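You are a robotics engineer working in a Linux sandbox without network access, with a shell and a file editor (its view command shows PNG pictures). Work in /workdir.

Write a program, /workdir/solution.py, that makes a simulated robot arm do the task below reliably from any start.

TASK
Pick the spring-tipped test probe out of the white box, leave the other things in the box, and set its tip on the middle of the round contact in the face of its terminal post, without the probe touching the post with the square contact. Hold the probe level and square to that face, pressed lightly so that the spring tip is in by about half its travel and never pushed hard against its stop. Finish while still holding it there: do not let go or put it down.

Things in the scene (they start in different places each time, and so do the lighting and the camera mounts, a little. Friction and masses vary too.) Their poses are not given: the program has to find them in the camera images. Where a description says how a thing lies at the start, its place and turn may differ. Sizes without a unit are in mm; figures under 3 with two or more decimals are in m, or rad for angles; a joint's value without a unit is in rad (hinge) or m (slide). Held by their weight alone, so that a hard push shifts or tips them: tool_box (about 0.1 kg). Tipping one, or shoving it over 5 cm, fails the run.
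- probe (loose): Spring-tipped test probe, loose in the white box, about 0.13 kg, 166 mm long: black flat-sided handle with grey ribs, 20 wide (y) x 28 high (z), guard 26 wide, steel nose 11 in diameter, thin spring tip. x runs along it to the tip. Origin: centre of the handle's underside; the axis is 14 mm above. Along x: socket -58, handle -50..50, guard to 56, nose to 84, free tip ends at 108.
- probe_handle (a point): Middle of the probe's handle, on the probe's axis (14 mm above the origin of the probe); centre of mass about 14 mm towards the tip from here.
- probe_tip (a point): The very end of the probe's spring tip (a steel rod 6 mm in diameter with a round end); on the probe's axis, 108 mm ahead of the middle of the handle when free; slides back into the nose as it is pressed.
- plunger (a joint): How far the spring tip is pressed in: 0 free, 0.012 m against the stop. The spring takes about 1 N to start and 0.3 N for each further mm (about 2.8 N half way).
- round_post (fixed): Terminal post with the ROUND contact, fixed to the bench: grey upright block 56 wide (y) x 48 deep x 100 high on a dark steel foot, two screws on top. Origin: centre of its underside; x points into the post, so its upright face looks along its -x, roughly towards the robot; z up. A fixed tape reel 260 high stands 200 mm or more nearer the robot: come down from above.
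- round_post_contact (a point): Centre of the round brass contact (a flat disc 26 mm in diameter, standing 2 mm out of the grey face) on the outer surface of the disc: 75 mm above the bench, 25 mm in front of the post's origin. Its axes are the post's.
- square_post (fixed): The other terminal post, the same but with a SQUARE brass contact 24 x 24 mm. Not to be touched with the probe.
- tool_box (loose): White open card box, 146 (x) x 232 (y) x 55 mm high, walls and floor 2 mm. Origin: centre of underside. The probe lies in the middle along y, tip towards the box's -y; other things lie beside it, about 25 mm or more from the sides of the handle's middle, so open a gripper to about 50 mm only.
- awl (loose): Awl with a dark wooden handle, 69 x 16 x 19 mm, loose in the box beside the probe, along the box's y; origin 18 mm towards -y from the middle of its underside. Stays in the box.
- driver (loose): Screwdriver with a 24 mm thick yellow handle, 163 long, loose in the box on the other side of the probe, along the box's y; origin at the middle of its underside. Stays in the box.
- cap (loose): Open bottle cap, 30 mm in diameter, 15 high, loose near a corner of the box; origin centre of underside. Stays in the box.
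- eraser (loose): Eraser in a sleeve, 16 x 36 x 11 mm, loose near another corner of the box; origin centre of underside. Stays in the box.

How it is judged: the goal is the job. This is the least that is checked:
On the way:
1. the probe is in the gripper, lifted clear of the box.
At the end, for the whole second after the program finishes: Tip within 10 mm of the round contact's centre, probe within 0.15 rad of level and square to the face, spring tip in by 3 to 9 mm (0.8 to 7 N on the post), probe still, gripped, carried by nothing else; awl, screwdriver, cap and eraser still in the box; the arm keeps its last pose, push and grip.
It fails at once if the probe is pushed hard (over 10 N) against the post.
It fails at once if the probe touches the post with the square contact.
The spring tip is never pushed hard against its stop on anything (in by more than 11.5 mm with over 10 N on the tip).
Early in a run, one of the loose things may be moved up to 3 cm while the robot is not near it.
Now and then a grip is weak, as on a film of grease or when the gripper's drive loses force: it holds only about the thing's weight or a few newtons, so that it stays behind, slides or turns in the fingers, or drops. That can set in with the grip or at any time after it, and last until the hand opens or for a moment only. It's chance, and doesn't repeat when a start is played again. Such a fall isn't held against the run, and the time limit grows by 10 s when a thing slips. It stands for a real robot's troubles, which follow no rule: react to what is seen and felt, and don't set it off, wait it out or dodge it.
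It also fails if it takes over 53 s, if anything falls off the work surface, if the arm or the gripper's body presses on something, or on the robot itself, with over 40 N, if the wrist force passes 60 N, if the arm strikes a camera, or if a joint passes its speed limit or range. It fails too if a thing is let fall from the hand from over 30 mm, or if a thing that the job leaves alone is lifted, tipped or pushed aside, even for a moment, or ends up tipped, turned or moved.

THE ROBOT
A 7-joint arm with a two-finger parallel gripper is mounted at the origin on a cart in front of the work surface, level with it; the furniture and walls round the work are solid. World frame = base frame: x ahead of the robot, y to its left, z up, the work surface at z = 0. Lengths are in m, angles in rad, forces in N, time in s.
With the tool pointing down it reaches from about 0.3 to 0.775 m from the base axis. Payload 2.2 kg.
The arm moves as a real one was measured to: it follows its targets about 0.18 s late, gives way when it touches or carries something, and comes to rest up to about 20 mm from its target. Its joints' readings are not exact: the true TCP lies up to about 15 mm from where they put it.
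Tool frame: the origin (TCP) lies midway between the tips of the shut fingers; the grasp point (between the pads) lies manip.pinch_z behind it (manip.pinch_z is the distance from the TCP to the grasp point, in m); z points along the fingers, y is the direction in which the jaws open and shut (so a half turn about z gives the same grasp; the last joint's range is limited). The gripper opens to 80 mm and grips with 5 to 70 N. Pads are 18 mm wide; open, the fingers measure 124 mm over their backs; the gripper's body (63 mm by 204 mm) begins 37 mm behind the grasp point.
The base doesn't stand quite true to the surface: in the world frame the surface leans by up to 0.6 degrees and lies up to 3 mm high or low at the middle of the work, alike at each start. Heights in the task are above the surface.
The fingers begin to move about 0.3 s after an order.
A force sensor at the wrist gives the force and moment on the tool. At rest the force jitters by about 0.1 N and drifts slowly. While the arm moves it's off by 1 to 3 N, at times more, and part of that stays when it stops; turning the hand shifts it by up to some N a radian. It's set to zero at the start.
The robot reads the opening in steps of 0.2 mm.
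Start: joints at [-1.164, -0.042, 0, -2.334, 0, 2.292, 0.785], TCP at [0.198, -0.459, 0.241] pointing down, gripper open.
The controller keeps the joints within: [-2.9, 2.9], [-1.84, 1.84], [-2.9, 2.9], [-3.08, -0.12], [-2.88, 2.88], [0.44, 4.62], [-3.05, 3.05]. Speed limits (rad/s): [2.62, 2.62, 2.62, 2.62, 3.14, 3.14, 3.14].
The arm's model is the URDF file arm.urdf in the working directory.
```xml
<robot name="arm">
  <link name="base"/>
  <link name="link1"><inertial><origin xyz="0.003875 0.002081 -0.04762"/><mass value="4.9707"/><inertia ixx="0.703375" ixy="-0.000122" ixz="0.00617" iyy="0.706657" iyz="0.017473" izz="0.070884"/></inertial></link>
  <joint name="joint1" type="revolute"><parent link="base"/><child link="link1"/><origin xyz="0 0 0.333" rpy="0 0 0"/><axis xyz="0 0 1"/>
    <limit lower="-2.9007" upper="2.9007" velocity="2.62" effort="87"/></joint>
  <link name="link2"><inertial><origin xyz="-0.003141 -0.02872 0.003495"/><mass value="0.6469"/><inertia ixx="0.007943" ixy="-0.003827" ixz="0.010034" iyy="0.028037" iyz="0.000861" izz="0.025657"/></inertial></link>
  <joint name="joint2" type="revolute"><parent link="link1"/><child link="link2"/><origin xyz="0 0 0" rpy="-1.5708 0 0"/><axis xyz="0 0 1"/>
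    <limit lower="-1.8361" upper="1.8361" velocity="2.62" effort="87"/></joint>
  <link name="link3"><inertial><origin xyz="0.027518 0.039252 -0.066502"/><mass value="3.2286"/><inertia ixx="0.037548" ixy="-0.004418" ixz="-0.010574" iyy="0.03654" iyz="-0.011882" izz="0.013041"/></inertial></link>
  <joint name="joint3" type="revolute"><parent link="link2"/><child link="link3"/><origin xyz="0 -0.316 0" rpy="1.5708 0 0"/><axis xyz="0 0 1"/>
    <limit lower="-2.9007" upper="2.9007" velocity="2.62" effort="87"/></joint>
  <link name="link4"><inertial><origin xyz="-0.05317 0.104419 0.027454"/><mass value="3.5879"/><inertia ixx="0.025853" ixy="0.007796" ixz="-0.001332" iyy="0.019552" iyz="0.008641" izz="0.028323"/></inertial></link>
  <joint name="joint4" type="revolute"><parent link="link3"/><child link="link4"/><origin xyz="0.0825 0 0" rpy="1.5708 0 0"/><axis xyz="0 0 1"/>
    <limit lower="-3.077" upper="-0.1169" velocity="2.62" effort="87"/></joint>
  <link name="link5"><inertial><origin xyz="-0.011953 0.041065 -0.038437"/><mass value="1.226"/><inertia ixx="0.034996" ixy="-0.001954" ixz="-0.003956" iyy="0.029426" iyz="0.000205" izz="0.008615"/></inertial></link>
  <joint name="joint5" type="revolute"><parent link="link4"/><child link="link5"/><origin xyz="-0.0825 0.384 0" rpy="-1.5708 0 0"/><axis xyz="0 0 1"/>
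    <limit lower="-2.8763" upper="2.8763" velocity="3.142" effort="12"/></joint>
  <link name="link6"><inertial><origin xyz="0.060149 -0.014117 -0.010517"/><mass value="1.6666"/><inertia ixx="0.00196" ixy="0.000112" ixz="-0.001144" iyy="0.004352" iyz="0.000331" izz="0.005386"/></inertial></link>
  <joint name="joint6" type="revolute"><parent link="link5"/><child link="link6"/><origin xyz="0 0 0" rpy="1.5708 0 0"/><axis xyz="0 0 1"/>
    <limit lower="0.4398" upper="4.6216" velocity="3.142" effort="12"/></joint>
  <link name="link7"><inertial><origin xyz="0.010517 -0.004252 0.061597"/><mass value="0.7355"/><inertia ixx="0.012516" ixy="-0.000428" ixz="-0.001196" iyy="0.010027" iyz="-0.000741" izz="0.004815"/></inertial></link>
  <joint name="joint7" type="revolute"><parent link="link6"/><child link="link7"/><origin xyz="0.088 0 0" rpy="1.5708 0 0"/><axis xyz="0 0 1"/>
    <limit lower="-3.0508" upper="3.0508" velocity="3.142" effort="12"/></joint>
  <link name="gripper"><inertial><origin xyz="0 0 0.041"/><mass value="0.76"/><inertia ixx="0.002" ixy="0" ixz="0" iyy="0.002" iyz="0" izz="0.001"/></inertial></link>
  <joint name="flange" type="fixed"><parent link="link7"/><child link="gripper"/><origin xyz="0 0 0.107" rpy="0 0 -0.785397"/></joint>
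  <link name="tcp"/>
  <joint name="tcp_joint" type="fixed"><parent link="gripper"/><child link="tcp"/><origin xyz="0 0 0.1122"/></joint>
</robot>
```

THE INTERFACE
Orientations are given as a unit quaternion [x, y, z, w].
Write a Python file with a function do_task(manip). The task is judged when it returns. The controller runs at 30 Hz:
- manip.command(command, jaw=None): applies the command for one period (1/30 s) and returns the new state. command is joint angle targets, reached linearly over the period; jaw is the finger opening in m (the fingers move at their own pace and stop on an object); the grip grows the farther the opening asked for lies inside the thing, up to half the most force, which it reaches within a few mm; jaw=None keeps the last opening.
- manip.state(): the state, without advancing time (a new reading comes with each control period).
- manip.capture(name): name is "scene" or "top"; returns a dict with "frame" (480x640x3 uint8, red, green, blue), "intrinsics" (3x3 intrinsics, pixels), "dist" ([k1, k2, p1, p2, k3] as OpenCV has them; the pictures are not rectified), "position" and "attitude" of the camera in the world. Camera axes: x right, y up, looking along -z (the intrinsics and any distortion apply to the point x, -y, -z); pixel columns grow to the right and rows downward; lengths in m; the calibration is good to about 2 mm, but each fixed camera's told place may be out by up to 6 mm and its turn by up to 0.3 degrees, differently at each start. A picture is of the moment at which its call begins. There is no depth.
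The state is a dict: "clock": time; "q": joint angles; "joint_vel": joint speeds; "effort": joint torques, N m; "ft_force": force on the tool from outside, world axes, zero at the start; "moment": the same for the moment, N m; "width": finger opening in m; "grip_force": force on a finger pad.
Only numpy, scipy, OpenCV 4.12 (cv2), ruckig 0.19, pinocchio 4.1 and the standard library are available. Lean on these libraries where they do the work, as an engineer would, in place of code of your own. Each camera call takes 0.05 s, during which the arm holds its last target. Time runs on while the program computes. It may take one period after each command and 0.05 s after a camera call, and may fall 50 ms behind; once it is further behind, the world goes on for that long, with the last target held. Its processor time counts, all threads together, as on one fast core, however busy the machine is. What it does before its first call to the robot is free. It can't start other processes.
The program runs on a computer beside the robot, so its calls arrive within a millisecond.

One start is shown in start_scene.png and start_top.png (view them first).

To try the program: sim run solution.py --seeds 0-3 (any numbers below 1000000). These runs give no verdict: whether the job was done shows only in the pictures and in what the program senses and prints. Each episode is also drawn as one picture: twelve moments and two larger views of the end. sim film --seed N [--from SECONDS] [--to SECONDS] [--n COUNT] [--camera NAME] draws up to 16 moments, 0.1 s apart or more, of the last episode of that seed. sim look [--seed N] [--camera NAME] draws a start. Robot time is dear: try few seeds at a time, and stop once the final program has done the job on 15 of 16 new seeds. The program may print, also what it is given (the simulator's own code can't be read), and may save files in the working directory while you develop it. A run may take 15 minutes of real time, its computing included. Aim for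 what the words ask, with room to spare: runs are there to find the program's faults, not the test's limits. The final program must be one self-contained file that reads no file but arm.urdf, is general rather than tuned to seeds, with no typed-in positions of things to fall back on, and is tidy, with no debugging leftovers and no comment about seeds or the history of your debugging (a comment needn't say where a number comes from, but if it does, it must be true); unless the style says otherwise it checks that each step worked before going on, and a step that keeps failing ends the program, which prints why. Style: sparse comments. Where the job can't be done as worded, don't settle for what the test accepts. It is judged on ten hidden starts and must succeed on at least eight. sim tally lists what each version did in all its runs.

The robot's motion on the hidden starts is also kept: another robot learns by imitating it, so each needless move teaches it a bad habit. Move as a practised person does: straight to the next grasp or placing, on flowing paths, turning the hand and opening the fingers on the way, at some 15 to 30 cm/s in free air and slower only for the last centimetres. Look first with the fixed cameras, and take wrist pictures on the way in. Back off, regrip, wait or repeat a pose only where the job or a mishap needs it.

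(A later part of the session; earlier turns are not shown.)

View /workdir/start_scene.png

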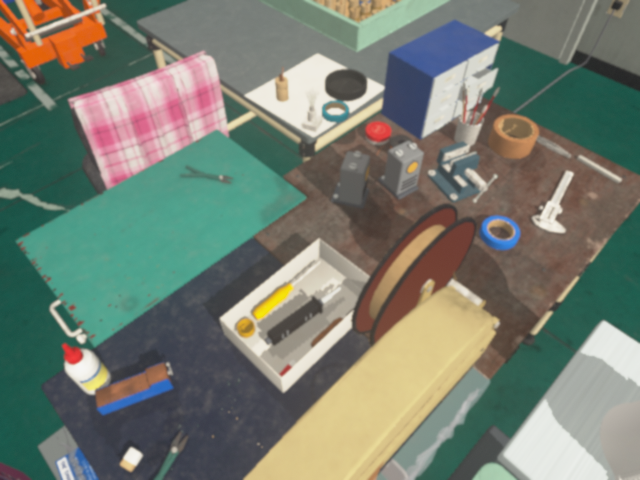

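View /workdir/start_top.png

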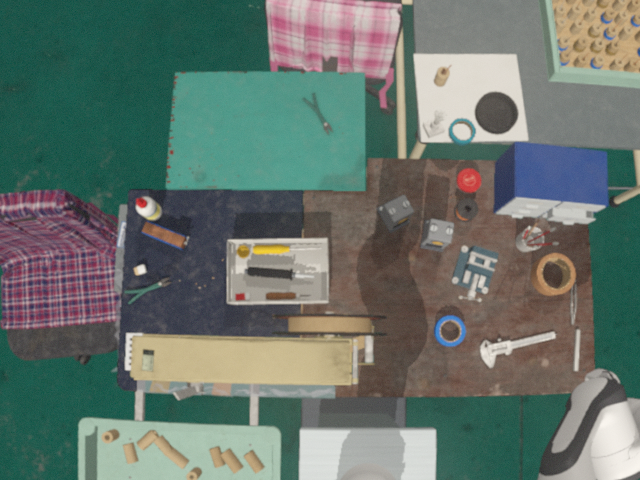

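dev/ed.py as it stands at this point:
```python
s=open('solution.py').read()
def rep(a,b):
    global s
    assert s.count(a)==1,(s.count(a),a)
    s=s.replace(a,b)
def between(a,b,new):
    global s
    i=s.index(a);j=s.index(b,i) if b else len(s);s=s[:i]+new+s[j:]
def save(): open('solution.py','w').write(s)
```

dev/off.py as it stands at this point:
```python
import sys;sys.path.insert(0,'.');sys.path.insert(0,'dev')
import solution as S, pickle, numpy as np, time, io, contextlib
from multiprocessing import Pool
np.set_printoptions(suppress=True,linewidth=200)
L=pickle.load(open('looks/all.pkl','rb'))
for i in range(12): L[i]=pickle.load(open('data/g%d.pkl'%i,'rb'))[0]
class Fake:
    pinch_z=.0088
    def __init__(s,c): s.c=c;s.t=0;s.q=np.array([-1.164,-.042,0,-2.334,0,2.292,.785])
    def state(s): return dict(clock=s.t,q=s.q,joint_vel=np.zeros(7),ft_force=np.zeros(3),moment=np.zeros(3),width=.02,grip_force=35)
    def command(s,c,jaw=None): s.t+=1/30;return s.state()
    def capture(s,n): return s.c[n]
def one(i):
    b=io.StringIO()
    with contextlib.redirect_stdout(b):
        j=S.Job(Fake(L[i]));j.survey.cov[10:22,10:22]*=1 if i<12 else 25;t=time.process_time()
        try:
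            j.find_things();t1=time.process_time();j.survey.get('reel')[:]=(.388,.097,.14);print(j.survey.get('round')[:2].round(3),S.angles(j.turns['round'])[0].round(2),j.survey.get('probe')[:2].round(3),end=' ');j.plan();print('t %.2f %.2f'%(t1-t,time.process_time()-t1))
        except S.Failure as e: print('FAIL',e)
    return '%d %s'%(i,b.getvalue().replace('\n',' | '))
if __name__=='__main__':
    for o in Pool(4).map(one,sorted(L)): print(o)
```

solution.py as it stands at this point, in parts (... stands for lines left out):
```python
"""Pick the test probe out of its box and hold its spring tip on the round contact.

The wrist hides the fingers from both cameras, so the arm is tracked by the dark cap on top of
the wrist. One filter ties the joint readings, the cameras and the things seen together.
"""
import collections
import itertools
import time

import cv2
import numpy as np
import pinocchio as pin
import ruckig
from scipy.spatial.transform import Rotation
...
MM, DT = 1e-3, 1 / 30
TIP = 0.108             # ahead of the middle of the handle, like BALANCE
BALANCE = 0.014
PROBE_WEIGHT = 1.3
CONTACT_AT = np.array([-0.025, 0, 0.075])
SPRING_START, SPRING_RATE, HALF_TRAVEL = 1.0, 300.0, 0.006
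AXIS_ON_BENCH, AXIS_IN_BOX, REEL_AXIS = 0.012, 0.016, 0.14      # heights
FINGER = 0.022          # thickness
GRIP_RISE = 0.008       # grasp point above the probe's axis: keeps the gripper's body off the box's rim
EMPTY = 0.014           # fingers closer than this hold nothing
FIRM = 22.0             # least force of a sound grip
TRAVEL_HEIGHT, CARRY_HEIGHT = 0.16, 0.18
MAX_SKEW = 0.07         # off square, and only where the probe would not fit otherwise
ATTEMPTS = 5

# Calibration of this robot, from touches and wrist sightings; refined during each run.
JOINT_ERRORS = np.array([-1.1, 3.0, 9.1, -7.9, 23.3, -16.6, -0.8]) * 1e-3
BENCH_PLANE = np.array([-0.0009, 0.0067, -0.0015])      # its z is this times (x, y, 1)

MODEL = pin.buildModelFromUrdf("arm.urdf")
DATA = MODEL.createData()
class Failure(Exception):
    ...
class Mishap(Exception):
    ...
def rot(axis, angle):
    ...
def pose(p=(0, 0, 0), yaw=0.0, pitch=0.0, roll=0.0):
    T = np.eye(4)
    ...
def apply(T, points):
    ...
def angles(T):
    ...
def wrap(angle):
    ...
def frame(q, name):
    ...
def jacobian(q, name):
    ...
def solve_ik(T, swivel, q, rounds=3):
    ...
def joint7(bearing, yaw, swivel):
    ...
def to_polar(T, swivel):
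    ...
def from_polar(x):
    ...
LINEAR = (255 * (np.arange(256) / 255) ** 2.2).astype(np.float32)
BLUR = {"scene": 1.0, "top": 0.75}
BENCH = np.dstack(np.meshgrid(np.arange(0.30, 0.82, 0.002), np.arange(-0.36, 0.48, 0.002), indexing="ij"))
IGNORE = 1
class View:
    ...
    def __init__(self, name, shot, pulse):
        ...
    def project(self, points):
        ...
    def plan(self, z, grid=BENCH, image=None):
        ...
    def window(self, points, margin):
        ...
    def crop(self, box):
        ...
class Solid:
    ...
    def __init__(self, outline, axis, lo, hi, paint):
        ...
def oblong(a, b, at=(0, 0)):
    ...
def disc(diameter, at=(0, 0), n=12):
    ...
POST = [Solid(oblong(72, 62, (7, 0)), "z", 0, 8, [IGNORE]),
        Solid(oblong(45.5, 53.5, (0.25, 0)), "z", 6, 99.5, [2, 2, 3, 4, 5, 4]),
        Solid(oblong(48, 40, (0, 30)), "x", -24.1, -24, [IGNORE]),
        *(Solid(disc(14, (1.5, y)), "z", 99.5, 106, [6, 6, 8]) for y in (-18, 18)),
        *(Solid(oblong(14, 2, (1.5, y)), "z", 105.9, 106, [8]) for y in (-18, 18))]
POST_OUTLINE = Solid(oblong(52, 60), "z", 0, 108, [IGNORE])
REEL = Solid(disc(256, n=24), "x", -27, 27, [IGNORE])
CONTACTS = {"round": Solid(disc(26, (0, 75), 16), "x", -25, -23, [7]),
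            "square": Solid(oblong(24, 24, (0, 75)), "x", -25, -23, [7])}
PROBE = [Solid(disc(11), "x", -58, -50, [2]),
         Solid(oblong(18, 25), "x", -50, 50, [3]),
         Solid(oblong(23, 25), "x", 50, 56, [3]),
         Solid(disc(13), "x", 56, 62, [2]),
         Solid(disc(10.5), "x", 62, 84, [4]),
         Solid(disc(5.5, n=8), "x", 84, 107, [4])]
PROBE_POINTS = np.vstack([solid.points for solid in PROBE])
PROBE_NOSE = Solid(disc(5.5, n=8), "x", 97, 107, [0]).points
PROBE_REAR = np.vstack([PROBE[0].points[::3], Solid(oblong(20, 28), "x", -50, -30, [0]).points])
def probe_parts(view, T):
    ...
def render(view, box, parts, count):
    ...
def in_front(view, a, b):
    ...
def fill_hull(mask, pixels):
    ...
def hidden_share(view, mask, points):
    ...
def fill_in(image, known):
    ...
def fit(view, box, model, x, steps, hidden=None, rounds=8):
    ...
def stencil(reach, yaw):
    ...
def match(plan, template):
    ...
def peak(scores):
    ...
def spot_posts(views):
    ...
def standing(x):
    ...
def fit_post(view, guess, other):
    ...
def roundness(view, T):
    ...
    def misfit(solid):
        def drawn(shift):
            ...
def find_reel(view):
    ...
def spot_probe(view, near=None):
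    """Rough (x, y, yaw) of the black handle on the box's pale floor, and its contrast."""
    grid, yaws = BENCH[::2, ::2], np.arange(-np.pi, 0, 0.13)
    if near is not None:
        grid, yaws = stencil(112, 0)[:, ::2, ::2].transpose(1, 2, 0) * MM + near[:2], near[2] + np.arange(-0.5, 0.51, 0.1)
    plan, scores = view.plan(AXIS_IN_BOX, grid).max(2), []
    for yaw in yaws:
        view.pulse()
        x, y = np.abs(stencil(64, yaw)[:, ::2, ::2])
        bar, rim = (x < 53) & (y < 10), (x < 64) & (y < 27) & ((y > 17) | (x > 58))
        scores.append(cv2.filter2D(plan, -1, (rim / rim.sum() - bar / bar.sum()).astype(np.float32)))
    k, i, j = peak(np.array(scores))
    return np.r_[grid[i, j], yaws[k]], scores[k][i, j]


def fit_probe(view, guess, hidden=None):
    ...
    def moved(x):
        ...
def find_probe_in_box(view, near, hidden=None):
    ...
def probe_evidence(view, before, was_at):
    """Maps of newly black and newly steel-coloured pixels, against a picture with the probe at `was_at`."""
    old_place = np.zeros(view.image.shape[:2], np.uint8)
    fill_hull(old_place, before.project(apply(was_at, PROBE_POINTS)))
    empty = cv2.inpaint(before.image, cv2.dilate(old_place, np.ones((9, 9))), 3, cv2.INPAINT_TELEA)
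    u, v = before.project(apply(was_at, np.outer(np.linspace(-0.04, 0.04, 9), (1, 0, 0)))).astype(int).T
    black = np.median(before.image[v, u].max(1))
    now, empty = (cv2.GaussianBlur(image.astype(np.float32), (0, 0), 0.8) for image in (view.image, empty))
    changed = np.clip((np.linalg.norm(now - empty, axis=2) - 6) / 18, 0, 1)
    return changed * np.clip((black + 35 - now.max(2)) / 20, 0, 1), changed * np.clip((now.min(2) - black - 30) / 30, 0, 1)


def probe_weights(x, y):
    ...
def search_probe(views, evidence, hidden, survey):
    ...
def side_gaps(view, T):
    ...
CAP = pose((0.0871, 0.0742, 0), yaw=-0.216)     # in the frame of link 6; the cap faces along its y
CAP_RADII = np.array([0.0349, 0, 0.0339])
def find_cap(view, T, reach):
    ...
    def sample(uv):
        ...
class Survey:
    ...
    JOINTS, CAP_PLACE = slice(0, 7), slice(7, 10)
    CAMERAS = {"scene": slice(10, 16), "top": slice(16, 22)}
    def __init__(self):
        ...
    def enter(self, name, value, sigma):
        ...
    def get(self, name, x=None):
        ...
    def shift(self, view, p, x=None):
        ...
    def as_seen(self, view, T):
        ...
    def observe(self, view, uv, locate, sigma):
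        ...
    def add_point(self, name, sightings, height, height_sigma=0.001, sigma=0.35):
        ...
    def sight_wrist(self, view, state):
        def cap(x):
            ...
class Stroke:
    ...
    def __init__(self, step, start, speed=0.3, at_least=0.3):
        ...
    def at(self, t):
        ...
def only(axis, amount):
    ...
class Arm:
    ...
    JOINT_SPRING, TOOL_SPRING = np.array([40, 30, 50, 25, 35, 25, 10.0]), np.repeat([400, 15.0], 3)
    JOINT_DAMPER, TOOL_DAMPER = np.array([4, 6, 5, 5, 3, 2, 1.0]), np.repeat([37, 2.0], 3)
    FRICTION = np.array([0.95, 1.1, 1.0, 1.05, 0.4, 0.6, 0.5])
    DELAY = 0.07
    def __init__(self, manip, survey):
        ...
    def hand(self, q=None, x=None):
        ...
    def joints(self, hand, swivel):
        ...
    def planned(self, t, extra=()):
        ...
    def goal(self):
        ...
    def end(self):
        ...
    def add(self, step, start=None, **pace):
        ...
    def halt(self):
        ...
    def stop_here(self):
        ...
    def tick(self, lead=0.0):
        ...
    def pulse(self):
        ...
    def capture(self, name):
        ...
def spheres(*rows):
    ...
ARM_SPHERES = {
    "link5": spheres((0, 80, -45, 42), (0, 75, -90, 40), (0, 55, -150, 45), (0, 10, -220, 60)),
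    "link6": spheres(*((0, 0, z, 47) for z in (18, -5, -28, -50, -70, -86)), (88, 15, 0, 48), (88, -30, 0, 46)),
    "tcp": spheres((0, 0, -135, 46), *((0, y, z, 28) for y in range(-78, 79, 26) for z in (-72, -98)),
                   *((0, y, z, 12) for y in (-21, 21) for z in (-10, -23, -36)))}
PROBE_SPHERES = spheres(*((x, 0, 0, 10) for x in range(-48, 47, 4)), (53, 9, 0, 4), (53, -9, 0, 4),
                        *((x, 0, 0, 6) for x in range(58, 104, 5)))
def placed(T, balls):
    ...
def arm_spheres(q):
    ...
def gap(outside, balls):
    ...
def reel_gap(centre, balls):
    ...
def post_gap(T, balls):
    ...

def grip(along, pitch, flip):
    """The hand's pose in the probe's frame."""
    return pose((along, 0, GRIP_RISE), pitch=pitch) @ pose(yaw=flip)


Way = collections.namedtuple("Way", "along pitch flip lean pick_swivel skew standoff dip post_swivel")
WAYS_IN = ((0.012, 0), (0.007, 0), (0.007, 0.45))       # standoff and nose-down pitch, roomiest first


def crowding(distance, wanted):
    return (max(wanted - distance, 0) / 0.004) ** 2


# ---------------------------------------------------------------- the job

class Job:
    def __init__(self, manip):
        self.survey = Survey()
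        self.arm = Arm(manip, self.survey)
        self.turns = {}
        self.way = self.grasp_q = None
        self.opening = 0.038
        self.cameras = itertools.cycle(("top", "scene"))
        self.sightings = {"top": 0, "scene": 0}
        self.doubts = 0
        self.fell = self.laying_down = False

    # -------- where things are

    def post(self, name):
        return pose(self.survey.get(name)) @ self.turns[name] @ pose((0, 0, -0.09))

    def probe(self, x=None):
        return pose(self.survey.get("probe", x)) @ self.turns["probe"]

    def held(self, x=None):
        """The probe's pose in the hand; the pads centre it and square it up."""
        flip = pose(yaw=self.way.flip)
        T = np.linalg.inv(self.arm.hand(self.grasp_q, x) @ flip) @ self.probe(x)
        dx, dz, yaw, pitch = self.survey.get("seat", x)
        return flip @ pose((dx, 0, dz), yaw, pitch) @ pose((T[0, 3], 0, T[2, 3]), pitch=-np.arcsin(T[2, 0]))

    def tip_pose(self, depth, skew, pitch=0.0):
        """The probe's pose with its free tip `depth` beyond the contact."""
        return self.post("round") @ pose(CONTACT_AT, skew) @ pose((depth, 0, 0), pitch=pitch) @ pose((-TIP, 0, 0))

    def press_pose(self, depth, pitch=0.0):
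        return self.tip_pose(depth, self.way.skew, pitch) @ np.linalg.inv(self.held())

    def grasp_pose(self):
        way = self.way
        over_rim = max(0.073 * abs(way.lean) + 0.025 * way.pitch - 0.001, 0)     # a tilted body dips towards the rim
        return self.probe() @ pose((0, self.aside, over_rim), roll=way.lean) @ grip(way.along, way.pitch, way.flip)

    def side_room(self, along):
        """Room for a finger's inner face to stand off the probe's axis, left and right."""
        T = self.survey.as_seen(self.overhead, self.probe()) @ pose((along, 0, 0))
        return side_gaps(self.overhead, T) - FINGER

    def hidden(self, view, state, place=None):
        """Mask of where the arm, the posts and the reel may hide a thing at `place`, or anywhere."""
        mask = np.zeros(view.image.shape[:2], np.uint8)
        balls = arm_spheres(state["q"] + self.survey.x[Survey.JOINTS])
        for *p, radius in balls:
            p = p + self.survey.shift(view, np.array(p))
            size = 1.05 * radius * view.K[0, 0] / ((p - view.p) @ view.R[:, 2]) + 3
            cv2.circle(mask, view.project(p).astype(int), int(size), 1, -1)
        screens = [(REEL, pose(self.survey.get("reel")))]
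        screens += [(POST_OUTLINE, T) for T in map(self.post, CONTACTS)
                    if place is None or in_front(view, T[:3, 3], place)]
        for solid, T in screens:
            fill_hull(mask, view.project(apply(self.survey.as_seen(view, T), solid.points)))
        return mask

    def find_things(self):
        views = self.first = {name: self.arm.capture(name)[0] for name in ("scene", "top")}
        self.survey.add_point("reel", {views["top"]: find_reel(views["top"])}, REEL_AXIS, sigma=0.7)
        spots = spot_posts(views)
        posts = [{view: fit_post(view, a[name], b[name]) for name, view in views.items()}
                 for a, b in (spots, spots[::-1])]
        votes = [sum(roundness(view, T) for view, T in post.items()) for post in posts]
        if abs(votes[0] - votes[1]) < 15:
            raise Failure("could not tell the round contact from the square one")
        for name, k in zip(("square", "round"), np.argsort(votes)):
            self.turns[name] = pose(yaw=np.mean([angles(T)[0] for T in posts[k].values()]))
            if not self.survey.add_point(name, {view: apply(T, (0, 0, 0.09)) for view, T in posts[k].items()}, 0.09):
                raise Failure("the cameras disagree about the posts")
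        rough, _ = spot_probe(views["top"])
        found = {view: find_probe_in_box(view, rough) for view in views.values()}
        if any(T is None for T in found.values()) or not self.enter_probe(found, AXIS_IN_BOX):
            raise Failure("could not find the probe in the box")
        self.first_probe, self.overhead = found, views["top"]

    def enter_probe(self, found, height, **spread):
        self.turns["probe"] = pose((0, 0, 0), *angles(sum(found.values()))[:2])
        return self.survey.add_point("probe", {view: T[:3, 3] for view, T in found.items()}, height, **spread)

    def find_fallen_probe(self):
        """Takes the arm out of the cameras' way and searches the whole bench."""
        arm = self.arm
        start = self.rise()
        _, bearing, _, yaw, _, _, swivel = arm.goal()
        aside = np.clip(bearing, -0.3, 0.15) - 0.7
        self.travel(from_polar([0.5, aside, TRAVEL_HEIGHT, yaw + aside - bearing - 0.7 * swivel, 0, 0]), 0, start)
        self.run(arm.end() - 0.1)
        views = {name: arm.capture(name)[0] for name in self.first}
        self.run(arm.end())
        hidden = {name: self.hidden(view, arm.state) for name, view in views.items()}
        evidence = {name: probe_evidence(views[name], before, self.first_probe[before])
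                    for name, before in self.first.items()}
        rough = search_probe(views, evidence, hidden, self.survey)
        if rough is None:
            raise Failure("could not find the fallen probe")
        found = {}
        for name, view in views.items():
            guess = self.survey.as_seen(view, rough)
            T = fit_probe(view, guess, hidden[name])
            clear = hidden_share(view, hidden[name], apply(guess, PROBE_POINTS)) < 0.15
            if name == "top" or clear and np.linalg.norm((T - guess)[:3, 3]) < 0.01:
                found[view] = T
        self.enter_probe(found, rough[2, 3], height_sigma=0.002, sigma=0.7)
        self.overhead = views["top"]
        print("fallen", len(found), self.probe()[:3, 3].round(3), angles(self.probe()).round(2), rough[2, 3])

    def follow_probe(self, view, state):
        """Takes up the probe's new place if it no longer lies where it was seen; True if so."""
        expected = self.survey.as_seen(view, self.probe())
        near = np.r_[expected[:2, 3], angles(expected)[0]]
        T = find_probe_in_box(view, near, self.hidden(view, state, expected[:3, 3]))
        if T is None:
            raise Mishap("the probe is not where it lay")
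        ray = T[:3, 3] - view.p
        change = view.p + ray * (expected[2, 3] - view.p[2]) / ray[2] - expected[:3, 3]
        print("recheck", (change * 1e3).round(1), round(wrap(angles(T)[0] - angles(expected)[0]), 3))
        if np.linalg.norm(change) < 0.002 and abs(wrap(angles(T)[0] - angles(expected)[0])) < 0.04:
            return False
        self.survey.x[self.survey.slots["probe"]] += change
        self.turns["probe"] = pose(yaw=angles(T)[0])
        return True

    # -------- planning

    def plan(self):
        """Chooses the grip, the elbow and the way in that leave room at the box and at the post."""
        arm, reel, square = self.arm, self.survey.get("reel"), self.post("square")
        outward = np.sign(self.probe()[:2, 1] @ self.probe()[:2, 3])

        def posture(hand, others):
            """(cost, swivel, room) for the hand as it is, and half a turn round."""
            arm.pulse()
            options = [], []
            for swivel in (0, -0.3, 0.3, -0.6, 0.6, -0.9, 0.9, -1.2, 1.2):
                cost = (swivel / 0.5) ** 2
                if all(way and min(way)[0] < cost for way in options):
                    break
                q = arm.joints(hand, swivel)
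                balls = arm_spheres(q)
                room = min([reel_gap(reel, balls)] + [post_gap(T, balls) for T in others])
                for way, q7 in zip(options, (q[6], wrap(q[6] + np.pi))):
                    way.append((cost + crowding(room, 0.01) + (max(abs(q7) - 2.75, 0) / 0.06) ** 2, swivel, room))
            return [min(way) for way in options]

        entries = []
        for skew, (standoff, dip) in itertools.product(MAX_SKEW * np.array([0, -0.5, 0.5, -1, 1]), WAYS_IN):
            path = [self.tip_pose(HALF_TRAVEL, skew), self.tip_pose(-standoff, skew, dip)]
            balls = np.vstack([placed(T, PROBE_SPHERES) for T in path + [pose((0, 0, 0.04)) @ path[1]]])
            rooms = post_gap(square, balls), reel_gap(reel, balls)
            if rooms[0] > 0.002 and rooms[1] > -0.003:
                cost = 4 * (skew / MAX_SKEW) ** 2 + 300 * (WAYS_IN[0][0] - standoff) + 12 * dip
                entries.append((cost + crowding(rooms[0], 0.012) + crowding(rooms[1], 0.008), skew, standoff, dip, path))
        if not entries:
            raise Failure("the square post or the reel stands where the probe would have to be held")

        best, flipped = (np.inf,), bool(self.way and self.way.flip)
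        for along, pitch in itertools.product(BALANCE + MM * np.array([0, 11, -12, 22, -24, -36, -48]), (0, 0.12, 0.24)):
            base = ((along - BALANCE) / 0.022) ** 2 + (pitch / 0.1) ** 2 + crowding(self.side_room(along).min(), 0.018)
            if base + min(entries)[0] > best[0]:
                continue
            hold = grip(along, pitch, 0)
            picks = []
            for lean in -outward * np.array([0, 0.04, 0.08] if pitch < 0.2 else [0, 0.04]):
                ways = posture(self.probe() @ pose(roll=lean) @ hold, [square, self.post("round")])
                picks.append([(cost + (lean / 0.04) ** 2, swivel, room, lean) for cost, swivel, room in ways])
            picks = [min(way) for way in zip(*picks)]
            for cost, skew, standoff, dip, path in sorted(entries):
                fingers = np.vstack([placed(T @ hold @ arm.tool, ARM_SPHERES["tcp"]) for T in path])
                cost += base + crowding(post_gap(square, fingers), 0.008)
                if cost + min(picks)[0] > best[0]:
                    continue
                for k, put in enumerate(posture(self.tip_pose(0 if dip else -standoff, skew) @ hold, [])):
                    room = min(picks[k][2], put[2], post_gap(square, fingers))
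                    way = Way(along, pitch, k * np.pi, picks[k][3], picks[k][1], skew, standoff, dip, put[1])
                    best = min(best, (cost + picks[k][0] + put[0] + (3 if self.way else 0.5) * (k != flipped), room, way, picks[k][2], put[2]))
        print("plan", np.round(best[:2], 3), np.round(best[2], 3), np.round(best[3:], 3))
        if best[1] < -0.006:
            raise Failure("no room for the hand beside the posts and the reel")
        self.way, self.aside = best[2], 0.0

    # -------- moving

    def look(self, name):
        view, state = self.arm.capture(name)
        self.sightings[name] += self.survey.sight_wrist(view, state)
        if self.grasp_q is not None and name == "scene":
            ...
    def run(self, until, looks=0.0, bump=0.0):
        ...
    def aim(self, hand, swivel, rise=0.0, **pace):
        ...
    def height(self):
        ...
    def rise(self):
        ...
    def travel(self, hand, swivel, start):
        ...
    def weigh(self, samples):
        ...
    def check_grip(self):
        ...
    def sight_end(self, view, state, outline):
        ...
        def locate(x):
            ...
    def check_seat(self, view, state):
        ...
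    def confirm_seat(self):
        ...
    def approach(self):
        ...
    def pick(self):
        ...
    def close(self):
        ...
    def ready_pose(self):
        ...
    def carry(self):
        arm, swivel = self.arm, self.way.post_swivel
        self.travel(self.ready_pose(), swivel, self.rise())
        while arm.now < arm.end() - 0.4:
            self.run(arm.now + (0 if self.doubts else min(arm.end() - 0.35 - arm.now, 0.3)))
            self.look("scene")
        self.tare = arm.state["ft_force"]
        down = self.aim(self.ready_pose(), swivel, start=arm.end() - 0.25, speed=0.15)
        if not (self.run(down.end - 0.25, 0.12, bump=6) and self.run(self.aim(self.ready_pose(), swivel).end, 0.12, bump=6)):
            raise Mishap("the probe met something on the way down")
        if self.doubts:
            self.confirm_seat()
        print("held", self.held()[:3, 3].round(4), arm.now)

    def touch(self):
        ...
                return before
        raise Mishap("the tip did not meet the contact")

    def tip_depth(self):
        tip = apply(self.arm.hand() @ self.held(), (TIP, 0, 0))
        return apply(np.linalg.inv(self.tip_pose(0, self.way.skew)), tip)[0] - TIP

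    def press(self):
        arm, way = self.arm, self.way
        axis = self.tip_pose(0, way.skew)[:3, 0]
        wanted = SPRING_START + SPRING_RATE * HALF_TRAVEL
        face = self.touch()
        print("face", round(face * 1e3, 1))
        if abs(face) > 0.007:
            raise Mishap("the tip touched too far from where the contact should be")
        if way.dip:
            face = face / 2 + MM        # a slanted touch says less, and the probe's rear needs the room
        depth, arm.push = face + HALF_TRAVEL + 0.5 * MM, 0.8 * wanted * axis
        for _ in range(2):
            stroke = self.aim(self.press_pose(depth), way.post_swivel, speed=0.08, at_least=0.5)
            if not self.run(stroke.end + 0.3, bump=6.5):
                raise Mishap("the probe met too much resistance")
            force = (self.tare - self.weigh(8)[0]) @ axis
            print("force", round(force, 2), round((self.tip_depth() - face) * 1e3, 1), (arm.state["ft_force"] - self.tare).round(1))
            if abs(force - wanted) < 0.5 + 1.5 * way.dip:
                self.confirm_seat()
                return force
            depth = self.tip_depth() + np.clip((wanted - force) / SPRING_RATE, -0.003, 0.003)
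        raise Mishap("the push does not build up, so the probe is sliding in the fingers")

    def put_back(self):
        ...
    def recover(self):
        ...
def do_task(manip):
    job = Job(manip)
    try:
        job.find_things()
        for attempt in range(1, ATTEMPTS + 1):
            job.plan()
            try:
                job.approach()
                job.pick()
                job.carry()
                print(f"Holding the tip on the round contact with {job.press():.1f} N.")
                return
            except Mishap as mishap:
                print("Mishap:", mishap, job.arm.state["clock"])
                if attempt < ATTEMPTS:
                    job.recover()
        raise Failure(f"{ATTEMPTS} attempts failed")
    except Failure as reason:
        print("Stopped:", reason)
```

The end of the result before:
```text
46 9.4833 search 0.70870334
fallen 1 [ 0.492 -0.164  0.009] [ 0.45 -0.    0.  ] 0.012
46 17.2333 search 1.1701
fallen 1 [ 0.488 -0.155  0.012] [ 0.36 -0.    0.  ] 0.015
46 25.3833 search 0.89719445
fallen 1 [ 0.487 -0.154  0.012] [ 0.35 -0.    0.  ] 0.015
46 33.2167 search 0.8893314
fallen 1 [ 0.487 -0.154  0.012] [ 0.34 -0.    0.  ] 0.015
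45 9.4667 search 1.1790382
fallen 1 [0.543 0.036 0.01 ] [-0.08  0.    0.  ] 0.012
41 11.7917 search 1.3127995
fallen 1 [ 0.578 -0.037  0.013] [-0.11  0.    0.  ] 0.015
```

```bash
cd /workdir && cp solution.py dev/sol_debug.py && cat > /tmp/e.py <<'E'
import sys,re;sys.path.insert(0,'dev')
s=open('solution.py').read()
s=re.sub(r'\n *print\("(plan|bow|recheck|play|grip|seat|held|face|force|search|fallen)",.*','',s)
open('solution.py','w').write(s)
from ed import *
rep("MAX_SKEW = 0.07         # off square, and only where the probe would not fit otherwise","MAX_SKEW = 0.07         # off square, only where square-on leaves too little room")
rep('''The wrist hides the fingers from both cameras, so the arm is tracked by the dark cap on top of
the wrist. One filter ties the joint readings, the cameras and the things seen together.''','''The wrist mostly hides the fingers from the cameras, so the arm is tracked by the dark cap on top of
the wrist. One filter ties the joint readings, the cameras and the things seen together.''')
rep('''        grid, yaws = stencil(112, 0)[:, ::2, ::2].transpose(1, 2, 0) * MM + near[:2], near[2] + np.arange(-0.5, 0.51, 0.1)
''','''        grid = stencil(112, 0)[:, ::2, ::2].transpose(1, 2, 0) * MM + near[:2]
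        yaws = near[2] + np.arange(-5, 6) / 10
''')
rep('''    return changed * np.clip((black + 35 - now.max(2)) / 20, 0, 1), changed * np.clip((now.min(2) - black - 30) / 30, 0, 1)
''','''    dark, bright = (black + 35 - now.max(2)) / 20, (now.min(2) - black - 30) / 30
    return changed * dark.clip(0, 1), changed * bright.clip(0, 1)
''')
between("    def plan(self):","    # -------- moving",'''    def postures(self, hand, posts):
        """Best (cost, swivel, room) for the hand as it is, and for it half a turn round."""
        self.arm.pulse()
        options = [], []
        for swivel in (0, -0.3, 0.3, -0.6, 0.6, -0.9, 0.9, -1.2, 1.2):
            cost = (swivel / 0.5) ** 2
            if all(found and min(found)[0] < cost for found in options):
                break
            q = self.arm.joints(hand, swivel)
            balls = arm_spheres(q)
            room = min([reel_gap(self.survey.get("reel"), balls)] + [post_gap(T, balls) for T in posts])
            for found, q7 in zip(options, (q[6], wrap(q[6] + np.pi))):
                found.append((cost + crowding(room, 0.01) + (max(abs(q7) - 2.75, 0) / 0.06) ** 2, swivel, room))
        return [min(found) for found in options]

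    def ways_in(self):
        """The ways of bringing the probe on to the contact that fit, cheapest first."""
        entries = []
        for skew, (standoff, dip) in itertools.product(MAX_SKEW * np.array([0, -0.5, 0.5, -1, 1]), WAYS_IN):
            path = [self.tip_pose(HALF_TRAVEL, skew), self.tip_pose(-standoff, skew, dip)]
            balls = np.vstack([placed(T, PROBE_SPHERES) for T in path + [pose((0, 0, 0.04)) @ path[1]]])
            by_post, by_reel = post_gap(self.post("square"), balls), reel_gap(self.survey.get("reel"), balls)
            if by_post > 0.002 and by_reel > -0.003:
                cost = 6 * (skew / MAX_SKEW) ** 2 + 300 * (WAYS_IN[0][0] - standoff) + 12 * dip
                cost += crowding(by_post, 0.012) + crowding(by_reel, 0.008)
                entries.append((cost, skew, standoff, dip, path))
        if not entries:
            raise Failure("the square post or the reel stands where the probe would have to be held")
        return sorted(entries)

    def plan(self):
        """Chooses the grip, the elbow and the way in that leave room at the box and at the post."""
        square, entries = self.post("square"), self.ways_in()
        outward = np.sign(self.probe()[:2, 1] @ self.probe()[:2, 3])
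        flipped, flip_cost = (bool(self.way.flip), 3) if self.way else (False, 0.5)
        least, room, chosen = np.inf, 0.0, None
        for along, pitch in itertools.product(GRIP_PLACES, (0, 0.12, 0.24)):
            base = ((along - BALANCE) / 0.022) ** 2 + (pitch / 0.1) ** 2 + crowding(self.side_room(along).min(), 0.018)
            if base + entries[0][0] > least:
                continue
            hold, picks = grip(along, pitch, 0), []
            for lean in -outward * np.array([0, 0.04, 0.08] if pitch < 0.2 else [0, 0.04]):
                found = self.postures(self.probe() @ pose(roll=lean) @ hold, [square, self.post("round")])
                picks.append([(cost + (lean / 0.04) ** 2, *rest, lean) for cost, *rest in found])
            picks = [min(options) for options in zip(*picks)]
            for cost, skew, standoff, dip, path in entries:
                hand = np.vstack([placed(T @ hold @ self.arm.tool, ARM_SPHERES["tcp"]) for T in path])
                hand_room = post_gap(square, hand)
                cost += base + crowding(hand_room, 0.008)
                if cost + min(picks)[0] > least:
                    continue
                puts = self.postures(self.tip_pose(0 if dip else -standoff, skew) @ hold, [])
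                for k in (0, 1):
                    (pick_cost, pick_swivel, pick_room, lean), (put_cost, post_swivel, put_room) = picks[k], puts[k]
                    total = cost + pick_cost + put_cost + flip_cost * (k != flipped)
                    if total < least:
                        least, room = total, min(pick_room, put_room, hand_room)
                        chosen = Way(along, pitch, k * np.pi, lean, pick_swivel, skew, standoff, dip, post_swivel)
        if room < -0.006:
            raise Failure("no room for the hand beside the posts and the reel")
        self.way, self.aside = chosen, 0.0

''')
rep('''WAYS_IN = ((0.012''','''GRIP_PLACES = BALANCE + MM * np.array([0, 11, -12, 22, -24, -36, -48])
WAYS_IN = ((0.012''')
rep('''        self.turns = {}
        self.way = self.grasp_q = None
        self.opening = 0.038
''','''        self.turns, self.first, self.first_probe = {}, {}, {}
        self.way = self.grasp_q = self.overhead = None
        self.opening, self.aside, self.tare = 0.038, 0.0, np.zeros(3)
''')
rep('''        if not (self.run(down.end - 0.25, 0.12, bump=6) and self.run(self.aim(self.ready_pose(), swivel).end, 0.12, bump=6)):
''','''        if not (self.run(down.end - 0.25, 0.12, bump=6)
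                and self.run(self.aim(self.ready_pose(), swivel).end, 0.12, bump=6)):
''')
rep('''    def press(self):
''','''    def press(self):
        """Pushes the spring half way in, and returns the force felt."""
''')
rep('''raise Mishap("the push does not build up, so the probe is sliding in the fingers")''','''raise Mishap("the push does not match the spring's travel")''')
rep('''                print(f"Holding the tip on the round contact with {job.press():.1f} N.")
                return
            except Mishap as mishap:
                print("Mishap:", mishap, job.arm.state["clock"])
''','''                force = job.press()
                print(f"Holding the tip on the round contact with {force:.1f} N.")
                if job.way.skew:
                    print(f"For lack of room the probe is {abs(job.way.skew):.3f} rad off square.")
                return
            except Mishap as mishap:
                print(f"Mishap: {mishap}.")
''')
rep('''print("Stopped:", reason)''','''print(f"Stopped: {reason}.")''')
save()
E
python3 /tmp/e.py; grep -n "print(" solution.py; awk 'length>120{print FILENAME": "FNR": "length}' solution.py; python3 -m pyflakes solution.py; sed -i "s/j.plan();print(/j.plan();print(np.round(j.way,3),/" dev/off.py; python3 dev/off.py | awk '{print}' | cut -c1-150 | grep -E -v " 0\.  +0\.012 " ; sed -n '/def look/,$p' solution.py
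```

```text
1143:                print(f"Mishap: {mishap}.")
1167:                print(f"Holding the tip on the round contact with {force:.1f} N.")
1169:                    print(f"For lack of room the probe is {abs(job.way.skew):.3f} rad off square.")
1172:                print(f"Mishap: {mishap}.")
1177:        print(f"Stopped: {reason}.")
0 [0.587 0.051] -0.21 [0.566 0.298] FAIL the square post or the reel stands where the probe would have to be held | 
6 [ 0.579 -0.017] -0.22 [0.546 0.233] FAIL the square post or the reel stands where the probe would have to be held | 
9 [ 0.558 -0.08 ] 0.25 [0.531 0.257] [ 0.036  0.12   0.    -0.     0.     0.     0.007  0.     0.   ] t 0.39 0.21 | 
11 [ 0.686 -0.046] 0.22 [0.585 0.184] [-0.022  0.     3.142 -0.     0.     0.035  0.012  0.     0.   ] t 0.45 0.05 | 
24 [ 0.585 -0.021] -0.02 [0.503 0.244] [ 0.014  0.     0.    -0.04  -0.9    0.07   0.007  0.     0.9  ] t 0.39 0.13 | 
26 [0.562 0.032] 0.06 [0.495 0.302] FAIL the square post or the reel stands where the probe would have to be held | 
29 [ 0.556 -0.014] -0.16 [0.532 0.185] FAIL the square post or the reel stands where the probe would have to be held | 
30 [ 0.687 -0.031] -0.17 [0.541 0.291] [-0.034  0.12   0.    -0.     0.    -0.035  0.012  0.     0.   ] t 0.46 0.05 | 
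32 [ 0.592 -0.003] -0.22 [0.593 0.204] [ 0.036  0.12   0.    -0.     0.     0.     0.007  0.45  -0.3  ] t 0.37 0.07 | 
39 [ 0.691 -0.107] -0.21 [0.586 0.184] FAIL the square post or the reel stands where the probe would have to be held | 
40 FAIL could not find both terminal posts | 
49 [ 0.549 -0.041] 0.19 [0.535 0.171] [ 0.036  0.12   0.    -0.04   0.     0.     0.007  0.     0.3  ] t 0.45 0.32 | 
50 [0.6   0.035] 0.16 [0.547 0.292] [ 0.036  0.12   0.    -0.     0.     0.     0.007  0.45  -0.3  ] t 0.46 0.06 | 
51 [0.576 0.018] -0.01 [0.575 0.202] FAIL the square post or the reel stands where the probe would have to be held | 
54 FAIL could not find the probe in the box | 
55 [ 0.578 -0.032] -0.13 [0.601 0.306] FAIL the square post or the reel stands where the probe would have to be held | 
58 [0.596 0.017] -0.3 [0.547 0.289] [ 0.036  0.12   0.    -0.04  -0.6    0.     0.007  0.45  -0.3  ] t 0.43 0.18 | 
61 [ 0.582 -0.046] -0.29 [0.554 0.309] [ 0.036  0.12   0.    -0.     0.    -0.07   0.007  0.45  -0.3  ] t 0.43 0.03 | 
63 [ 0.613 -0.015] -0.01 [0.586 0.187] [ 0.025  0.12   0.    -0.     0.     0.     0.007  0.    -0.3  ] t 0.45 0.05 | 
64 [0.606 0.012] 0.2 [0.541 0.266] [ 0.002  0.     0.    -0.    -0.3    0.035  0.012  0.     0.9  ] t 0.44 0.09 | 
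67 [ 0.718 -0.06 ] -0.25 [0.609 0.153] FAIL the square post or the reel stands where the probe would have to be held | 
68 [ 0.533 -0.033] -0.24 [0.511 0.184] FAIL the square post or the reel stands where the probe would have to be held | 
71 [ 0.7  -0.04] 0.27 [0.6   0.154] [ 0.036  0.     0.    -0.     0.    -0.07   0.012  0.     0.   ] t 0.38 0.01 | 
74 [ 0.668 -0.07 ] 0.06 [0.536 0.176] [ 0.002  0.     0.    -0.08  -0.3    0.035  0.012  0.     0.   ] t 0.45 0.06 | 
76 FAIL could not find the probe in the box | 
77 [ 0.682 -0.014] -0.31 [0.583 0.199] FAIL the square post or the reel stands where the probe would have to be held | 
    def look(self, name):
        view, state = self.arm.capture(name)
        self.sightings[name] += self.survey.sight_wrist(view, state)
        if self.grasp_q is not None and name == "scene":
            self.check_seat(view, state)
        return view, state

    def run(self, until, looks=0.0, bump=0.0):
        """Follows the plan up to a time, looking every `looks` seconds. False if the hand ran into something."""
        arm = self.arm
        due = arm.now
        while arm.now < until:
            if looks and arm.now >= due:
                self.look(next(self.cameras))
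                due = arm.now + looks
            else:
                arm.tick()
            self.check_grip()
            if bump and np.linalg.norm(arm.state["ft_force"] - self.tare) > bump:
                arm.stop_here()
                return False
        return True

    def aim(self, hand, swivel, rise=0.0, **pace):
        return self.arm.add(to_polar(hand, swivel) + only(2, rise) - self.arm.goal(), **pace)

    def height(self):
        return TRAVEL_HEIGHT if self.grasp_q is None else CARRY_HEIGHT

    def rise(self):
        """Starts straight up; returns the time from which the hand may move sideways."""
        return self.arm.add(only(2, max(self.height() - self.arm.goal()[2], 0)), speed=0.25).end - 0.38

    def travel(self, hand, swivel, start):
        """Crosses to above a pose, bowing outwards if the reel is in the way."""
        arm, reel = self.arm, self.survey.get("reel")
        goal = to_polar(hand, swivel)
        goal[2] = max(self.height(), goal[2] + 0.04)
        cross = Stroke(goal - arm.goal(), max(start, arm.now))
        options = []
        for bow in (0, 0.03, 0.06, 0.09):
            half = 0.5 * cross.duration
            strokes = [cross] if not bow else [cross, Stroke(only(0, bow), cross.start, at_least=half),
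                                               Stroke(only(0, -bow), cross.start + half + 2 * bow, at_least=half)]
            gaps = []
            for t in np.linspace(cross.start, strokes[-1].end, 14):
                x = arm.planned(t, strokes)
                balls = arm_spheres(arm.joints(from_polar(x), x[6]))
                if self.grasp_q is not None:
                    balls = np.vstack([balls, placed(from_polar(x) @ self.held(), PROBE_SPHERES)])
                gaps.append(reel_gap(reel, balls))
            options.append((min(gaps), strokes))
            if min(gaps) > min(0.015, gaps[0] - MM, gaps[-1] - MM):
                break
        arm.strokes += max(options, key=lambda option: option[0])[1]

    def weigh(self, samples):
        """Mean force and moment over the next periods."""
        readings = []
        for _ in range(samples):
            self.run(self.arm.now + DT / 2)
            readings.append([self.arm.state["ft_force"], self.arm.state["moment"]])
        return np.mean(readings, 0)

    # -------- watching the grip

    def check_grip(self):
        if self.grasp_q is None:
            return
        state = self.arm.state
        if state["width"] < EMPTY:
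            raise Mishap("the probe slipped out of the fingers")
        if state["grip_force"] < FIRM and not self.laying_down:
            raise Mishap("the grip went weak")

    def sight_end(self, view, state, outline):
        """Finds one end of the held probe. None if it is hidden, else whether it is where it should be."""
        def locate(x):
            return apply(self.arm.hand(state["q"], x) @ self.held(x), outline.mean(0))
        T = self.survey.as_seen(view, self.arm.hand(state["q"]) @ self.held())
        points = apply(T, outline)
        hidden = self.hidden(view, state, points.mean(0))
        if T[2, 3] < self.probe()[2, 3] + 0.015 or hidden_share(view, hidden, points) > 0.15:
            return None
        pixel = view.R[:, :2] * np.linalg.norm(view.p - T[:3, 3]) / view.K[0, 0]
        shift, colours = fit(view, view.window(points, 12), lambda x: probe_parts(view, pose(pixel @ x) @ T),
                             np.zeros(2), [0.6, 0.6], hidden)
        blur = 5 * np.linalg.norm(jacobian(state["q"], "tcp")[:3] @ state["joint_vel"])
        coloured = colours[3].max() < 30 if outline is PROBE_REAR else colours[4].min() > 60
        return (coloured and np.linalg.norm(shift) < 2.1 + blur
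                and self.survey.observe(view, view.project(points.mean(0)) + shift, locate, 0.8 + blur))

    def check_seat(self, view, state):
        seated = self.sight_end(view, state, PROBE_REAR)
        self.sight_end(view, state, PROBE_NOSE)
        if seated is not None:
            self.doubts = 0 if seated else self.doubts + 1
        if self.doubts > 1:
            raise Mishap("the probe has shifted in the fingers")

    def confirm_seat(self):
        self.look("scene")
        if self.doubts:
            self.look("scene")

    # -------- the steps

    def approach(self):
        """Goes to just above the probe, with a last look at it and at the wrist on the way."""
        arm = self.arm
        arm.tick()
        risen = self.rise()
        self.travel(self.grasp_pose(), self.way.pick_swivel, risen)
        arm.jaw = self.opening
        if arm.end() - arm.now > 2 and not self.fell:
            self.run(arm.end() - 1.3)
            self.overhead, _ = self.look("top")
        self.run(arm.end() - 0.75)
        self.look("top")
        self.run(max(arm.end() - 0.55, risen + 0.15))
        if not self.fell and self.follow_probe(*self.look("scene")):
            self.plan()
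            self.travel(self.grasp_pose(), self.way.pick_swivel, arm.now)
        half = 0.014 if self.fell else 0.01         # a fallen probe may lie on its side
        play = np.clip((self.side_room(self.way.along) - half) / 2, 0.003, 0.009)
        self.opening, self.aside = 2 * half + play.sum(), (play[0] - play[1]) / 2
        arm.jaw = self.opening
        down = self.aim(self.grasp_pose(), self.way.pick_swivel, 0.03, start=arm.end() - 0.35, speed=0.18)
        self.run(down.end - 0.3, 0.12)
        if min(self.sightings.values()) < 1:
            raise Mishap("the wrist was not seen by both cameras")

    def pick(self):
        arm = self.arm
        self.tare = arm.state["ft_force"]
        down = self.aim(self.grasp_pose(), self.way.pick_swivel, speed=0.05)
        if self.run(down.end - 0.25, 0.2, bump=6):
            arm.jaw = 0.0
            self.run(down.end, bump=6)
        if arm.goal()[2] > self.grasp_pose()[2, 3] + 0.005:
            arm.jaw = self.opening
            raise Mishap("the hand met something on the way down")
        if not self.close():
            arm.jaw = self.opening
            self.run(arm.now + 0.5)
            if not self.close():
                raise Mishap("the fingers did not close firmly on the handle")
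        self.survey.enter("seat", np.zeros(4), [0.7 * MM, MM, 0.012, 0.012])
        self.grasp_q, self.doubts = arm.state["q"], 0
        arm.weight += PROBE_WEIGHT

    def close(self):
        arm = self.arm
        arm.jaw, deadline, firm = 0.0, arm.now + 0.9, 0
        while firm < 2 and arm.now < deadline:
            arm.tick()
            firm = firm + 1 if arm.state["grip_force"] > FIRM else 0
        return firm == 2 and 0.017 < arm.state["width"] < 0.031

    def ready_pose(self):
        return self.press_pose(-self.way.standoff, self.way.dip)

    def carry(self):
        arm, swivel = self.arm, self.way.post_swivel
        self.travel(self.ready_pose(), swivel, self.rise())
        while arm.now < arm.end() - 0.4:
            self.run(arm.now + (0 if self.doubts else min(arm.end() - 0.35 - arm.now, 0.3)))
            self.look("scene")
        self.tare = arm.state["ft_force"]
        down = self.aim(self.ready_pose(), swivel, start=arm.end() - 0.25, speed=0.15)
        if not (self.run(down.end - 0.25, 0.12, bump=6)
                and self.run(self.aim(self.ready_pose(), swivel).end, 0.12, bump=6)):
            raise Mishap("the probe met something on the way down")
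        if self.doubts:
            self.confirm_seat()

    def touch(self):
        """Creeps forward until the tip's first touch shows in the wrist moment; returns the depth there."""
        arm, way = self.arm, self.way
        self.tare, moment = self.weigh(5)
        creep = self.aim(self.press_pose(0.008, way.dip), way.post_swivel, speed=0.015)
        while arm.now < creep.end + 0.2:
            before = self.tip_depth()
            if np.linalg.norm(self.weigh(1)[1] - moment) > 0.085:
                arm.halt()
                return before
        raise Mishap("the tip did not meet the contact")

    def tip_depth(self):
        tip = apply(self.arm.hand() @ self.held(), (TIP, 0, 0))
        return apply(np.linalg.inv(self.tip_pose(0, self.way.skew)), tip)[0] - TIP

    def press(self):
        """Pushes the spring half way in, and returns the force felt."""
        arm, way = self.arm, self.way
        axis = self.tip_pose(0, way.skew)[:3, 0]
        wanted = SPRING_START + SPRING_RATE * HALF_TRAVEL
        face = self.touch()
        if abs(face) > 0.007:
            raise Mishap("the tip touched too far from where the contact should be")
        if way.dip:
            face = face / 2 + MM        # a slanted touch says less, and the probe's rear needs the room
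        depth, arm.push = face + HALF_TRAVEL + 0.5 * MM, 0.8 * wanted * axis
        for _ in range(2):
            stroke = self.aim(self.press_pose(depth), way.post_swivel, speed=0.08, at_least=0.5)
            if not self.run(stroke.end + 0.3, bump=6.5):
                raise Mishap("the probe met too much resistance")
            force = (self.tare - self.weigh(8)[0]) @ axis
            if abs(force - wanted) < 0.5 + 1.5 * way.dip:
                self.confirm_seat()
                return force
            depth = self.tip_depth() + np.clip((wanted - force) / SPRING_RATE, -0.003, 0.003)
        raise Mishap("the push does not match the spring's travel")

    def put_back(self):
        """Lays a badly held probe down where it was picked up, pressing enough to turn it level."""
        arm, way = self.arm, self.way
        rest = self.probe() @ pose(roll=way.lean) @ np.linalg.inv(self.held())
        if np.linalg.norm((arm.hand() - self.press_pose(0))[:3, 3]) < 0.025:
            self.run(self.aim(self.ready_pose(), way.post_swivel, speed=0.08).end - 0.1)
        if np.linalg.norm((arm.hand() - rest)[:2, 3]) > 0.01:
            self.travel(rest, way.pick_swivel, self.rise())
            self.run(arm.end() - 0.2)
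        self.tare = arm.state["ft_force"]
        if arm.goal()[2] > rest[2, 3] + 0.06:
            down = self.aim(rest, way.pick_swivel, 0.04, speed=0.15)
            if not self.run(down.end - 0.25, bump=6.5):
                return
        self.run(self.aim(rest, way.pick_swivel, 0.002, speed=0.06).end, bump=6.5)

    def recover(self):
        """Leaves the hand empty and the probe's place known."""
        arm = self.arm
        arm.halt()
        arm.push, self.laying_down = np.zeros(3), True
        if self.grasp_q is None:
            self.fell = True
        else:
            try:
                if arm.state["width"] > EMPTY:
                    self.put_back()
            except Mishap as mishap:
                print(f"Mishap: {mishap}.")
                arm.halt()
            moved = (arm.hand() - arm.hand(self.grasp_q))[:3, 3]
            self.fell |= np.linalg.norm(moved[:2]) > 0.015 or moved[2] > 0.08
            self.grasp_q, arm.weight = None, arm.weight - PROBE_WEIGHT
        if arm.jaw == 0 and arm.state["width"] > EMPTY:
            arm.jaw = self.opening
            self.run(arm.now + 0.5)
        self.laying_down = False
        if self.fell:
            self.find_fallen_probe()


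def do_task(manip):
    job = Job(manip)
    try:
        job.find_things()
        for attempt in range(1, ATTEMPTS + 1):
            job.plan()
            try:
                job.approach()
                job.pick()
                job.carry()
                force = job.press()
                print(f"Holding the tip on the round contact with {force:.1f} N.")
                if job.way.skew:
                    print(f"For lack of room the probe is {abs(job.way.skew):.3f} rad off square.")
                return
            except Mishap as mishap:
                print(f"Mishap: {mishap}.")
                if attempt < ATTEMPTS:
                    job.recover()
        raise Failure(f"{ATTEMPTS} attempts failed")
    except Failure as reason:
        print(f"Stopped: {reason}.")
```

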